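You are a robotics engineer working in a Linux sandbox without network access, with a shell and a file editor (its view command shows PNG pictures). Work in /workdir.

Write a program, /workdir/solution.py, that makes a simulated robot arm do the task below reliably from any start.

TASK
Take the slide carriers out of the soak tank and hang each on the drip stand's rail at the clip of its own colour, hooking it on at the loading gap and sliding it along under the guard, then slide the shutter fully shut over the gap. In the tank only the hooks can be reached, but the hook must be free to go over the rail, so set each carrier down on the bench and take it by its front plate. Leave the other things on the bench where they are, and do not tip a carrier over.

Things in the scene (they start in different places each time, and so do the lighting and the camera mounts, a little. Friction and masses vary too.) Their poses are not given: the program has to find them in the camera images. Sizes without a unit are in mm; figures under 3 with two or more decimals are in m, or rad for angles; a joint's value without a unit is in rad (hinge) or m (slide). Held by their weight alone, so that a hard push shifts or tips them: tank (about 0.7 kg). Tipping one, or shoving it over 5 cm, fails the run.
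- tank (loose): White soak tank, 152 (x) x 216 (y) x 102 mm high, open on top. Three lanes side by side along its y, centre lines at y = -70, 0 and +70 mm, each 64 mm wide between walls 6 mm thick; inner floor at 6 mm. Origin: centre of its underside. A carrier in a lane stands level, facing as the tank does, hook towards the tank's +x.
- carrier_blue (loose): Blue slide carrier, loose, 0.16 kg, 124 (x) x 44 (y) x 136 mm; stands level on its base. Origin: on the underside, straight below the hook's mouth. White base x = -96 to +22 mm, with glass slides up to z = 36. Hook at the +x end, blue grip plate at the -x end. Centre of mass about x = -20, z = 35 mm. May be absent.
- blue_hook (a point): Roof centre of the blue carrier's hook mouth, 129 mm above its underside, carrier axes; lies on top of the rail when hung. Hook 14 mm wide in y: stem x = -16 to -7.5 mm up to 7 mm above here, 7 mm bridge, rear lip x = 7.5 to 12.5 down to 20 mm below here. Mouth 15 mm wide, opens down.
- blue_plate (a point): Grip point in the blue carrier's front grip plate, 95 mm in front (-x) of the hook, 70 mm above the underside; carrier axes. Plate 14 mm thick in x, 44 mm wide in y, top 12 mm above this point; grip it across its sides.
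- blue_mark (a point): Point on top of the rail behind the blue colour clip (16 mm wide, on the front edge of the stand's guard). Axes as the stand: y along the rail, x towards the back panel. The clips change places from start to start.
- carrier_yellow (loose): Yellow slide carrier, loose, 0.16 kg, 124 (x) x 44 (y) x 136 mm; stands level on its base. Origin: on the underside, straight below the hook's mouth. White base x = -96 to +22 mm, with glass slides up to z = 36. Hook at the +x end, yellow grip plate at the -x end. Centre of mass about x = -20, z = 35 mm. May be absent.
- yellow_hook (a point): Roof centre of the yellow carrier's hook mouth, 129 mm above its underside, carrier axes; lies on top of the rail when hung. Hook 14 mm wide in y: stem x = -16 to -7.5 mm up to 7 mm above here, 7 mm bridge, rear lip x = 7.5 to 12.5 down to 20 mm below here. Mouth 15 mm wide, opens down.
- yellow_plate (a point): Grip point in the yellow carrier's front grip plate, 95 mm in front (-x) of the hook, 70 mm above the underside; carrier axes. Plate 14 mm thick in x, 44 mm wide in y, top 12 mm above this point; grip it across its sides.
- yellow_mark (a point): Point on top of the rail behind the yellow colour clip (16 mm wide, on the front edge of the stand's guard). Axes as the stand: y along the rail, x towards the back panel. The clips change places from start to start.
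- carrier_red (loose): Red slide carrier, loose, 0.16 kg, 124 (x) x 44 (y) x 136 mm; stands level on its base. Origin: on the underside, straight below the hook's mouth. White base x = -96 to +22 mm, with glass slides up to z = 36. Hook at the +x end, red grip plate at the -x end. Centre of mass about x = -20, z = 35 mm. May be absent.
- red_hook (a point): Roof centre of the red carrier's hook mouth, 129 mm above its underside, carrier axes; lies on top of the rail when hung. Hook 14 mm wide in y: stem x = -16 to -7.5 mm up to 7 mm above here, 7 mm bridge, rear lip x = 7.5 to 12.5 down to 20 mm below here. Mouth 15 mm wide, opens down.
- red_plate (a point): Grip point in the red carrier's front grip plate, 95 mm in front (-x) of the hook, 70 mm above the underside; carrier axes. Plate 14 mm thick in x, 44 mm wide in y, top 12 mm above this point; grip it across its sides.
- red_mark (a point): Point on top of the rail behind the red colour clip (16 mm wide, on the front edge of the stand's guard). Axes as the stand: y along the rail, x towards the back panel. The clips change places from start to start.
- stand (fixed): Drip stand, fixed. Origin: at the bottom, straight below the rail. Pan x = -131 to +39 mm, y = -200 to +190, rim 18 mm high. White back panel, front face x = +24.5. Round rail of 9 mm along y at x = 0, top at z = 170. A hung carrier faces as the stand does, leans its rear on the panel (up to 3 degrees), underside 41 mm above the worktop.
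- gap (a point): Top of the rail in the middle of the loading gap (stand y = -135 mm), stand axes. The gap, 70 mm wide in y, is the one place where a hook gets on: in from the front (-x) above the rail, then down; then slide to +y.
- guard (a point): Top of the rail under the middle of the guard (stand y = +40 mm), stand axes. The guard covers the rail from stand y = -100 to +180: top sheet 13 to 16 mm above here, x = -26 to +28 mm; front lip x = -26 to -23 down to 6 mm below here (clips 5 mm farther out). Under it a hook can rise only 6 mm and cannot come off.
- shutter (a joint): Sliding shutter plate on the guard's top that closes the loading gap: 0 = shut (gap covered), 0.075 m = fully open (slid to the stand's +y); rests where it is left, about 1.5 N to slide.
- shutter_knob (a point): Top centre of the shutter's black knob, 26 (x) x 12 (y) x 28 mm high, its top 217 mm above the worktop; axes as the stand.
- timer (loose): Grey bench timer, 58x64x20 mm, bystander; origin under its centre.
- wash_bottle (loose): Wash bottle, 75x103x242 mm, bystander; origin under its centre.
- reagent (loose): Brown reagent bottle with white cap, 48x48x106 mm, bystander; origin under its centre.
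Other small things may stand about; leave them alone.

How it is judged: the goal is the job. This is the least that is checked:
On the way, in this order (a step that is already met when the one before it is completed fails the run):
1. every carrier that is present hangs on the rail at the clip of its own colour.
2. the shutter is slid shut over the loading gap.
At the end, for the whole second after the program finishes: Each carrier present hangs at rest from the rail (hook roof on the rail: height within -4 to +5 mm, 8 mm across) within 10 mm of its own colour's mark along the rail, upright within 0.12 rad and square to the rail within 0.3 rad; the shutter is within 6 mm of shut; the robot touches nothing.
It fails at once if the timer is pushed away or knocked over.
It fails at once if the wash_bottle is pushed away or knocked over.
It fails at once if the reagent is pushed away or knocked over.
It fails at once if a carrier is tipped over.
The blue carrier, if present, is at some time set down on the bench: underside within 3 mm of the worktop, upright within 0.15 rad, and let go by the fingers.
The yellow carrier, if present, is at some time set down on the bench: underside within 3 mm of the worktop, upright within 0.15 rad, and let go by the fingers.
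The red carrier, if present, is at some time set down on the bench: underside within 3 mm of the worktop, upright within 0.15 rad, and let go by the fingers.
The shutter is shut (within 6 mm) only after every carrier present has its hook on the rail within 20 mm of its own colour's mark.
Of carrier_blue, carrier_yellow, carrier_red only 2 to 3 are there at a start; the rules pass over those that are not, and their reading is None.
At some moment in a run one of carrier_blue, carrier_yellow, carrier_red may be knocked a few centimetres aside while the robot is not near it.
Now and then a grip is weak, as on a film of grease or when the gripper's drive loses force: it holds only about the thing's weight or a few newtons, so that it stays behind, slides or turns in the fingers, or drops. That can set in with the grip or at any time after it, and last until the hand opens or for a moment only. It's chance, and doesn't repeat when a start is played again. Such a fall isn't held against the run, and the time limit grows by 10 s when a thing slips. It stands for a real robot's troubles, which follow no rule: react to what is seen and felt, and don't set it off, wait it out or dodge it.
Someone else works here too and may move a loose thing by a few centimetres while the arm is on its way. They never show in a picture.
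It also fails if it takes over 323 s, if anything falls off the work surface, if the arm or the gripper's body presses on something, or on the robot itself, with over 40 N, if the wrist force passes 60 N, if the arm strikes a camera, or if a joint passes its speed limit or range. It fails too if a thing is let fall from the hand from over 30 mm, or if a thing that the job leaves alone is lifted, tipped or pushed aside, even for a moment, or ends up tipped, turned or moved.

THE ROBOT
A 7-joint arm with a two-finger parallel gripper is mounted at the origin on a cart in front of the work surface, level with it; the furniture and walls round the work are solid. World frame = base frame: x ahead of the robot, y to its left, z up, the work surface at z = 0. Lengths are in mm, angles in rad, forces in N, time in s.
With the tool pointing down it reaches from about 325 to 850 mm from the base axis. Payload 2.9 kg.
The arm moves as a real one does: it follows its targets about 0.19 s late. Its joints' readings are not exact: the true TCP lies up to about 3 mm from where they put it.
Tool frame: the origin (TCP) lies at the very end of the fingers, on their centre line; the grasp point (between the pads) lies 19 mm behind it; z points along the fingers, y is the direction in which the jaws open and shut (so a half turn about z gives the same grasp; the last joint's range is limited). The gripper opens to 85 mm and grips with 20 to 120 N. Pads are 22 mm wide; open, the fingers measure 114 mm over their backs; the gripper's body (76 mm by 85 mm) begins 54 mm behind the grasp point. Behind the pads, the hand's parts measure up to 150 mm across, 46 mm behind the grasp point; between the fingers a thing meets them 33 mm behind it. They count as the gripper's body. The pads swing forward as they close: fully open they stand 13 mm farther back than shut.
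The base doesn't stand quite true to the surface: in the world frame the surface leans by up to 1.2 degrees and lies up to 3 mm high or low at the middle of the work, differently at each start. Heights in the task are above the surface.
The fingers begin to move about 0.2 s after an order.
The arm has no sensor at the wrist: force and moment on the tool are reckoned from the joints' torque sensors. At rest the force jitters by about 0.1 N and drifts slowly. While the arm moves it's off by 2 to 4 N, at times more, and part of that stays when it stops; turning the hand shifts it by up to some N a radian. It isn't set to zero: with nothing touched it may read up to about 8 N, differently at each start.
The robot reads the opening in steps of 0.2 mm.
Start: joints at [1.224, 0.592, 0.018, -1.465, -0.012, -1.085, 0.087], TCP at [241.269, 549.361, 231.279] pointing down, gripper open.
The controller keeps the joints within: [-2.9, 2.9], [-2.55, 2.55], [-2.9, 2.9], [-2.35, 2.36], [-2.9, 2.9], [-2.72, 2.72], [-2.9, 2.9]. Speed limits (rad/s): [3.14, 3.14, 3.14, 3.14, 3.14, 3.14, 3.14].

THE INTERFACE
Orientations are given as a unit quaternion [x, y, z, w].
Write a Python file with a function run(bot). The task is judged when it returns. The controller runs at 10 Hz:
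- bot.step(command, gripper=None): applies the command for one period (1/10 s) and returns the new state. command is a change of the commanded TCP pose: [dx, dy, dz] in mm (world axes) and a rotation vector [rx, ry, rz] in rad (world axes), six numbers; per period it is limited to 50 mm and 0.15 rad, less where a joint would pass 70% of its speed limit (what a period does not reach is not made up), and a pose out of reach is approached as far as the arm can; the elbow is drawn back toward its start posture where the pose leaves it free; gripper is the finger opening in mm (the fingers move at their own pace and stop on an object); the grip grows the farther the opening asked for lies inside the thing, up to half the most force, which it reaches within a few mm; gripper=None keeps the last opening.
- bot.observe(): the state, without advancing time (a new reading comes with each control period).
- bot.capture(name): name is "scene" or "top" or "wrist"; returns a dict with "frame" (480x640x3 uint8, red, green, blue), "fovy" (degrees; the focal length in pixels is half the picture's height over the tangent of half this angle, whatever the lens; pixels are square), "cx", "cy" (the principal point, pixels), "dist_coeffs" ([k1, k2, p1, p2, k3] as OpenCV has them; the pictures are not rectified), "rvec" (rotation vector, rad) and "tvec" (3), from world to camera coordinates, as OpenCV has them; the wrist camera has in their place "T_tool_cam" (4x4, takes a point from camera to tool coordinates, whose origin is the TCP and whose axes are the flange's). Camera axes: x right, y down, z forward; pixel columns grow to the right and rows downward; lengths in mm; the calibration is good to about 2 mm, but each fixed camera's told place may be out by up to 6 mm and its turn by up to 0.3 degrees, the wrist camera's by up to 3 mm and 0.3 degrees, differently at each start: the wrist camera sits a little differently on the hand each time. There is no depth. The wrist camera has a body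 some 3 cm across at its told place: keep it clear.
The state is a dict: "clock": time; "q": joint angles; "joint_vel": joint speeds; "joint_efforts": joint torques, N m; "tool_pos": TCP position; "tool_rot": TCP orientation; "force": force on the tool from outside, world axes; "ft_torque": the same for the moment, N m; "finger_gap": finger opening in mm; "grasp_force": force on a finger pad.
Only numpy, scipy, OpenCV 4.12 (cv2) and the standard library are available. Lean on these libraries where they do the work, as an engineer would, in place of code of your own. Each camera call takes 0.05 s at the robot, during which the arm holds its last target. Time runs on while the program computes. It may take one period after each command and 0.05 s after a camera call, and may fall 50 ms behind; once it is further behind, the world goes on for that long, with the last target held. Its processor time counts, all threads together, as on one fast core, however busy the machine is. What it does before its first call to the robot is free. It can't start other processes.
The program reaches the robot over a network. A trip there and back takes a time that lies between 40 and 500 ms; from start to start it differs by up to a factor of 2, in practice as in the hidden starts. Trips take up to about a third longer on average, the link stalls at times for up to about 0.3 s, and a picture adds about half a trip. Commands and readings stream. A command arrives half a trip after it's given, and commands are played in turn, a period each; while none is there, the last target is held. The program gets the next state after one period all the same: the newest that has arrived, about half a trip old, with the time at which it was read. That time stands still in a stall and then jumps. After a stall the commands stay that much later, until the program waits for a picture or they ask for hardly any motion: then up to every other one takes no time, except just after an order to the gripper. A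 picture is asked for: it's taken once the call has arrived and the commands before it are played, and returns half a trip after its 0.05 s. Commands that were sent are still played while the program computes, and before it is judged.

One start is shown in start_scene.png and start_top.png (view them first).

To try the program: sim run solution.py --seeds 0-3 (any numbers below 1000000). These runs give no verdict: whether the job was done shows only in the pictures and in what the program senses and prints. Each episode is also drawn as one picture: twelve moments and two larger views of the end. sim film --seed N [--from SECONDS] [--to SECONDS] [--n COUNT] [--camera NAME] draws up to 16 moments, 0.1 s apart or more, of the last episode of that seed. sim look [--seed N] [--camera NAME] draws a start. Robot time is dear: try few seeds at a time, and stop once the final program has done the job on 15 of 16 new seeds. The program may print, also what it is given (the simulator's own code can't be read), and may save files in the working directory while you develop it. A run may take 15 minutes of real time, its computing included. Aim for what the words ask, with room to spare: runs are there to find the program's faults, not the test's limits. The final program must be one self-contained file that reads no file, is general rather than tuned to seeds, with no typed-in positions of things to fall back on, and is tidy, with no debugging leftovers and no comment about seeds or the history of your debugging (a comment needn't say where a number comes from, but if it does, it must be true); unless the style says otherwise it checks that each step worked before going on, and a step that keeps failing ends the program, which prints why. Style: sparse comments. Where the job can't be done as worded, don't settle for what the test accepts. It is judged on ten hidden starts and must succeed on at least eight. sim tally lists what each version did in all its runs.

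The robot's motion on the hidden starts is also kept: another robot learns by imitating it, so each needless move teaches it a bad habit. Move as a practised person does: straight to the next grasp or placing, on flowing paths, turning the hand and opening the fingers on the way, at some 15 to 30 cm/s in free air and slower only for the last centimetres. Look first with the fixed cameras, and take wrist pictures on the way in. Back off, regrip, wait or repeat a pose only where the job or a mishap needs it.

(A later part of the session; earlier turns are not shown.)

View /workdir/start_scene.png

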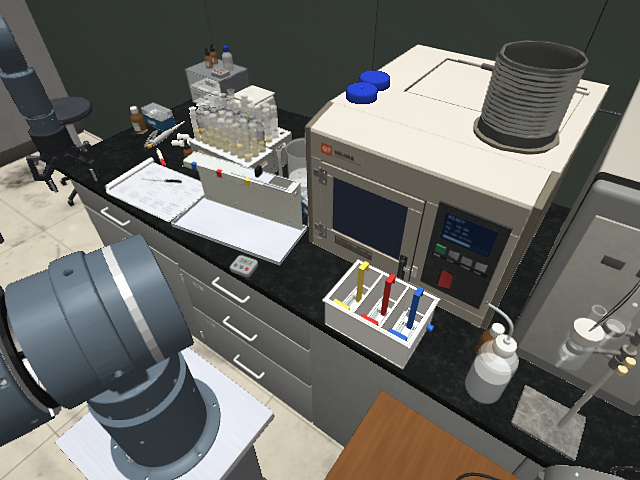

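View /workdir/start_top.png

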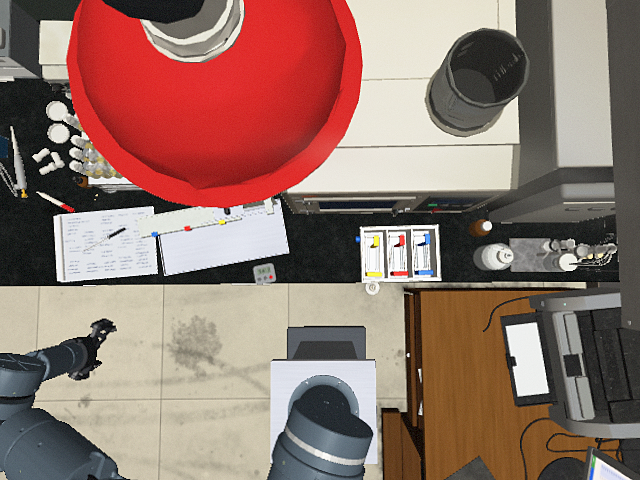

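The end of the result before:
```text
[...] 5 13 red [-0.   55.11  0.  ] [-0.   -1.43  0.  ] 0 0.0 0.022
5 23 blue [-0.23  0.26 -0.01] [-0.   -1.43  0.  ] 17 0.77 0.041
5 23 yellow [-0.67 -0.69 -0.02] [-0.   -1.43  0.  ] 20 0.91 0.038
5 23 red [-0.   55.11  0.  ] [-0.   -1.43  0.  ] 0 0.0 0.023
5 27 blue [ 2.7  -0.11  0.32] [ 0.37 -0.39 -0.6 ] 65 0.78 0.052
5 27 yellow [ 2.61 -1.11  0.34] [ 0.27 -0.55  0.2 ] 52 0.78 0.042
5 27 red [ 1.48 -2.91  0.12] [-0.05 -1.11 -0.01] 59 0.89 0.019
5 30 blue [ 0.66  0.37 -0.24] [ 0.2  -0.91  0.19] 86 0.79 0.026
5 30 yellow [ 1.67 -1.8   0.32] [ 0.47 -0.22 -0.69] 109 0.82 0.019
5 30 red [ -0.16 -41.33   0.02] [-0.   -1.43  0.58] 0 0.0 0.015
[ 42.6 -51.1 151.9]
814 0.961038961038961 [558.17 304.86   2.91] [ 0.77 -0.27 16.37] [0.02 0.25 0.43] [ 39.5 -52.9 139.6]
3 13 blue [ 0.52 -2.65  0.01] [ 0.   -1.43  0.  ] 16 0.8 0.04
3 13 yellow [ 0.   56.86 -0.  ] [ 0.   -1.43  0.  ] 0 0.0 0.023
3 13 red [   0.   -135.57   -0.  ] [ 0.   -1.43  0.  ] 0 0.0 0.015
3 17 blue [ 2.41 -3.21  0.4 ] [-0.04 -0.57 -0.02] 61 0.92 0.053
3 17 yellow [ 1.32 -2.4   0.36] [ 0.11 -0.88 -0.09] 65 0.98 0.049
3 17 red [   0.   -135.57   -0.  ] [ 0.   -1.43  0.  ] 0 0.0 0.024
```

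```bash
cd /workdir; sim run devx.py --seeds 5-6 | grep -v " tank \| spot "
```

```text
seed 5: stopped at 86.68 s: the force at the wrist passed 60 N (86.68 s, 0.48 s of it while the program computed)
  peaks (forces smoothed over 0.04 s; joint_speed as a share of its limit): {'wrist_N': 63.2, 'joint_speed': 0.39}; upsets: ['carrier_red knocked at 58.0 s']
  printed:
    5.6 p3 stand [558.97 313.5    4.72] [ 1.   -0.14 16.28] 810 0.96 {'blue': -48.9, 'yellow': 47.8, 'red': 138.8} [0.02 0.06 0.48]
    8.3 p4 sight [ 1.29 -0.08 -0.  ] [0.   0.   0.39] red 98 0.92
    13.1 p5 hand [ 0.03  0.12 -1.12] [ 0.41  0.06 -0.47] red 96 0.96 1.13 [0. 0. 0.] 58.5
    16.1 p6 sight [ 0.01 -1.78  0.  ] [-0.   -0.   -0.04] red 149 0.94
    18.7 p7 hand [ 0.34  0.22 -0.33] [0.21 0.17 0.6 ] red 163 0.96 0.78 [0. 0. 0.] 61.15
    20.7 p8 hand [ 0.31  0.29 -0.01] [0.21 0.31 0.03] red 164 0.97 1.01 [0. 0. 0.] 61.22
    gap (0.3, 0, 0)
    [[ 0.67  0.67  0.    0.09  0.06]
     [ 1.22  1.22 -0.22  0.03 -0.03]
     [ 2.3   2.3  -0.07  0.21  0.1 ]
     [ 2.54  2.54 -0.46  0.12  0.17]
     [ 2.59  2.59 -1.4   0.15  0.37]
     [ 2.64  2.64 -2.98  0.21  0.81]]
    gap (0, 0, -0.3)
    [[ 0.23  0.23  0.45  0.27  0.02]
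     [-0.12 -0.12  0.44  0.29  0.1 ]
     [-0.28 -0.28  0.08  0.32  0.93]
     [-0.44 -0.44 -0.15  0.41  1.64]
     [-0.65 -0.65 -0.34  0.44  2.78]
     [-0.85 -0.85 -0.41  0.54  3.85]]
    31.2 p9 hand [-0.25  0.21 -0.85] [ 0.22  0.73 -0.1 ] red 163 0.95 1.64 [ 0.96  1.58 -0.4 ] 62.44
    31.2 p9 seated [   0.18 -135.05    2.24] True
    mark (0.3, 0, 0)
    [[-0.12 -0.12 -0.76 -0.31  0.18]
     [ 0.31  0.31 -0.99 -0.45  0.11]
     [ 0.7   0.7  -1.21 -0.42  0.05]
     [ 1.01  1.01 -1.24 -0.36  0.29]
     [ 1.28  1.28 -1.91 -0.32  0.39]
     [ 1.39  1.39 -2.84 -0.39  0.79]]
    mark (0, 0, -0.3)
    [[ 1.02  1.02 -1.18  0.25  0.45]
     [ 0.96  0.96 -1.13  0.06  0.7 ]
     [ 0.89  0.89 -1.35  0.1   1.14]
     [ 0.77  0.77 -1.37 -0.06  1.73]
     [ 0.64  0.64 -1.46 -0.18  2.48]
     [ 0.52  0.52 -1.51 -0.28  3.22]]
    43.4 p10 sight [ 0.04 -2.88  0.  ] [ 0.    0.   -0.26] yellow 100 0.91
    48.9 p11 hand [ 0.95  1.82 -0.91] [ 0.4   0.17 -0.3 ] yellow 97 0.96 1.61 [0. 0. 0.] 58.48
    51.9 p12 sight [0.57 0.25 0.  ] [-0.   -0.    0.22] yellow 142 0.91
    52.1 p13 rail red 0.45 19 0.86
    54.8 p14 hand [ 0.51  0.3  -0.3 ] [0.24 0.16 0.07] yellow 166 0.98 0.92 [0. 0. 0.] 61.28
    56.9 p15 hand [0.5  0.29 0.09] [0.21 0.32 0.05] yellow 164 0.96 1.22 [0. 0. 0.] 61.33
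    58.8 p16 hand [ 0.47  0.22 -0.1 ] [ 0.21  0.25 -0.08] yellow 167 0.98 1.03 [ 0.25  1.59 -1.12] 61.34
    58.8 p16 seated [   0.15 -135.03    2.18] True
    65.2 p17 sight [ 0.96 -0.97 -0.  ] [-0.  -0.  -0.9] blue 98 0.92
    70.2 p18 hand [ 0.32  2.18 -1.88] [ 0.34  0.02 -0.64] blue 98 0.95 1.91 [0. 0. 0.] 58.67
    73.3 p19 sight [ 0.45 -0.19  0.  ] [-0.   -0.   -0.28] blue 122 0.77
    73.5 p20 rail red -38.96 20 0.91
    73.5 p20 rail yellow -2.54 16 0.8
    76.1 p21 hand [ 0.46  0.08 -0.48] [0.21 0.17 0.11] blue 161 0.96 0.97 [0. 0. 0.] 61.28
    78.1 p22 hand [ 0.45  0.26 -0.25] [ 0.19  0.33 -0.02] blue 162 0.95 1.22 [0. 0. 0.] 61.3
    80.1 p23 hand [ 0.43  0.21 -0.29] [ 0.21  0.26 -0.06] blue 166 0.98 1.06 [-0.23  0.12  1.35] 61.29
    80.1 p23 seated [   0.1  -135.      2.11] True
    83.8 p24 sight [-0.34  1.02 -0.59] [ 0.25 -1.18  0.05] red 68 0.92
    83.8 p24 sight [ 0.48 -0.09  0.02] [0.09 0.45 0.09] yellow 51 0.77
    83.9 p24 sight [ 0.53 -2.41 -0.21] [-0.09 -0.14  0.06] blue 60 0.92
    83.9 p24 knob -61.75 0.84 {'red': -38.1, 'yellow': -2.8, 'blue': -2.2}
    The red carrier is not at its clip; putting that right.
    85.7 p25 sight [-1.38  0.37 -0.58] [ 0.24 -1.15 -0.08] red 101 0.98
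    saved 6
seed 6: ran (109.27 s, 0.62 s of it while the program computed)
  peaks (forces smoothed over 0.04 s; joint_speed as a share of its limit): {'wrist_N': 20.35, 'joint_speed': 0.43}; upsets: ['carrier_blue knocked at 20.5 s']
  printed:
    5.7 p3 stand [577.54 322.28   4.55] [0.3  0.86 8.07] 804 0.97 {'blue': 46.8, 'yellow': -54.2, 'red': 142.7} [-0.02 -0.06  0.31]
    8.8 p4 sight [-5.5  -6.45  0.  ] [-0.   0.  -2.4] red 93 0.96
    14.4 p5 hand [ 2.77 -0.25 -5.25] [ 0.37 -1.34  0.22] red 94 0.9 7.97 [0. 0. 0.] 62.53
    17.4 p6 sight [ 0.66 -3.34 -0.  ] [ 0.    0.   -1.01] red 154 0.97
    20.1 p7 hand [0.82 0.14 0.85] [0.14 0.29 0.8 ] red 162 0.96 1.71 [0. 0. 0.] 61.64
    22.2 p8 hand [0.54 0.1  0.1 ] [0.12 0.62 0.04] red 164 0.97 1.95 [0. 0. 0.] 62.18
    gap (0.3, 0, 0)
    [[ 2.4   2.4   1.    0.03 -0.29]
     [ 2.55  2.55  0.63  0.1   0.01]
     [ 2.61  2.61  0.02  0.24  0.12]
     [ 2.66  2.66 -1.    0.33  0.5 ]
     [ 2.7   2.7  -1.71  0.59  0.7 ]
     [ 2.75  2.75 -2.58  0.71  0.92]]
    gap (0, 0, -0.3)
    [[ 0.29  0.29  0.05 -0.97 -0.39]
     [ 0.07  0.07 -0.19 -0.98  0.27]
     [-0.13 -0.13 -0.41 -0.8   1.05]
     [-0.33 -0.33 -0.64 -0.89  1.92]
     [-0.49 -0.49 -0.43 -0.74  2.64]
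     [-0.72 -0.72 -0.5  -0.97  3.8 ]]
    33.3 p9 hand [0.53 0.13 0.31] [ 0.14  0.51 -0.05] red 165 0.97 1.71 [0.7  1.13 0.89] 62.23
    33.3 p9 seated [   0.22 -134.95    2.32] True
    mark (0.3, 0, 0)
    [[-0.16 -0.16 -0.07  0.17 -0.05]
     [ 0.61  0.61 -0.7  -0.11 -0.05]
     [ 1.1   1.1  -1.03 -0.47  0.08]
     [ 1.38  1.38 -1.22 -0.53  0.05]
     [ 1.63  1.63 -1.67 -0.49  0.08]
     [ 1.74  1.74 -2.66 -0.64  0.52]]
    mark (0, 0, -0.3)
    [[ 0.61  0.61 -1.06 -0.27  0.83]
     [ 0.37  0.37 -1.19 -0.06  0.95]
     [ 0.22  0.22 -1.45 -0.05  1.36]
     [ 0.08  0.08 -1.66  0.04  1.94]
     [-0.04 -0.04 -1.76 -0.03  2.58]
     [-0.18 -0.18 -1.79 -0.11  3.22]]
    45.7 p10 sight [-2.59  1.84  0.  ] [ 0.   -0.   -3.54] blue 90 0.88
    50.6 p11 hand [ 0.3   1.07 -1.37] [0.24 0.18 0.72] blue 102 0.9 1.54 [0. 0. 0.] 59.55
    53.7 p12 sight [0.46 0.3  0.  ] [0.   0.   0.09] blue 145 0.91
    53.9 p13 rail red -0.5 18 0.86
    56.5 p14 hand [0.22 0.19 0.55] [0.15 0.48 0.12] blue 166 0.97 1.4 [0. 0. 0.] 61.37
    58.5 p15 hand [0.2  0.17 0.6 ] [0.12 0.56 0.05] blue 165 0.96 1.58 [0. 0. 0.] 61.41
    60.5 p16 hand [0.18 0.14 0.57] [ 0.13  0.52 -0.03] blue 169 0.98 1.46 [2.52 0.63 0.95] 61.44
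    60.5 p16 seated [  -0.2  -135.09    1.59] True
    67.2 p17 sight [-5.93 -5.93  0.  ] [ 0.   -0.   -1.86] yellow 93 0.95
    72.6 p18 hand [ 0.84  0.99 -0.66] [0.26 0.21 0.25] yellow 99 0.94 1.48 [0. 0. 0.] 58.51
    75.6 p19 sight [ 0.95 -0.1   0.  ] [0.   0.   0.02] yellow 150 0.96
    75.9 p20 rail red -0.01 17 0.81
    75.9 p20 rail blue -0.23 17 0.77
    78.4 p21 hand [-5.56  0.39 -7.72] [0.06 4.85 0.39] yellow 165 0.96 9.78 [0. 0. 0.] 66.09
    Trouble with the yellow carrier: it did not stay square in the fingers.
    80.8 p22 sight [ 0.1   0.58 -0.  ] [ 0.   -0.    0.55] yellow 152 0.97
    81.1 p23 rail red -0.55 16 0.76
    81.1 p23 rail blue 0.0 17 0.77
    83.6 p24 hand [0.12 0.3  0.44] [0.17 0.27 0.07] yellow 164 0.97 0.89 [0. 0. 0.] 61.43
    85.6 p25 hand [0.14 0.19 0.55] [0.14 0.36 0.04] yellow 166 0.97 1.16 [0. 0. 0.] 61.48
    87.6 p26 hand [0.11 0.18 0.47] [ 0.15  0.32 -0.02] yellow 166 0.97 1.0 [0.99 0.93 1.79] 61.53
    87.6 p26 seated [  -0.22 -135.09    1.54] True
    91.5 p27 sight [ 0.93 -0.29  0.38] [ 0.05  0.89 -0.34] red 71 0.86
    91.5 p27 sight [ 1.   -0.82  0.23] [ 0.07  0.25 -0.24] blue 58 0.91
    91.5 p27 sight [ 0.83 -5.47  0.11] [-0.07  0.27 -0.21] yellow 55 0.82
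    91.5 p27 knob -62.25 1.26 {'red': -1.5, 'blue': -1.2, 'yellow': -5.3}
    knob (0, -0.3, 0)
    [[-134.09    0.94   -0.14   -0.52]
     [-134.15    0.93    0.9    -0.6 ]
     [-134.18    0.87    1.74   -0.5 ]
     [-134.21    0.91    3.03   -0.32]
     [-134.24    0.84    4.27   -0.2 ]
     [-134.26    0.82    5.09   -0.04]]
    98.7 p28 sight [-0.15  2.25 -0.13] [ 0.2   0.58 -0.35] red 70 0.84
    98.7 p28 sight [ 0.08  2.29 -0.06] [0.12 0.12 0.11] blue 64 0.98
    98.8 p28 sight [ 0.45  1.57 -0.19] [-0.1  -0.05 -0.25] yellow 63 0.94
    98.8 p28 knob -132.5 1.26 {'red': 0.3, 'blue': 0.8, 'yellow': -3.5}
    103.3 p29 sight [-0.19  0.6  -0.15] [ 0.26  0.61 -0.33] red 69 0.83
    103.3 p29 sight [ 0.2   0.35 -0.11] [ 0.09  0.01 -0.03] blue 64 0.98
    103.3 p29 sight [ 0.47 -0.2  -0.25] [-0.13 -0.16 -0.17] yellow 65 0.97
    103.3 p29 knob -132.25 1.26 {'red': 0.3, 'blue': 0.9, 'yellow': -3.4}
    107.8 p30 sight [-0.69  0.3  -0.29] [ 0.42  0.18 -0.24] red 70 0.85
    107.8 p30 sight [-0.55 -0.61 -0.18] [-0.   -0.2   0.14] blue 62 0.95
    107.8 p30 sight [ 0.1  -1.47 -0.42] [-0.12 -0.7  -0.26] yellow 57 0.86
    107.9 p30 knob -133.75 1.26 {'red': -0.3, 'blue': 0.3, 'yellow': -4.6}
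    All carriers hang at their clips and the shutter is shut.
    saved 7
seed 5 drawn, picture: /workdir/pics/film_12_5.png
seed 6 drawn, picture: /workdir/pics/film_12_6.png
2 run
```

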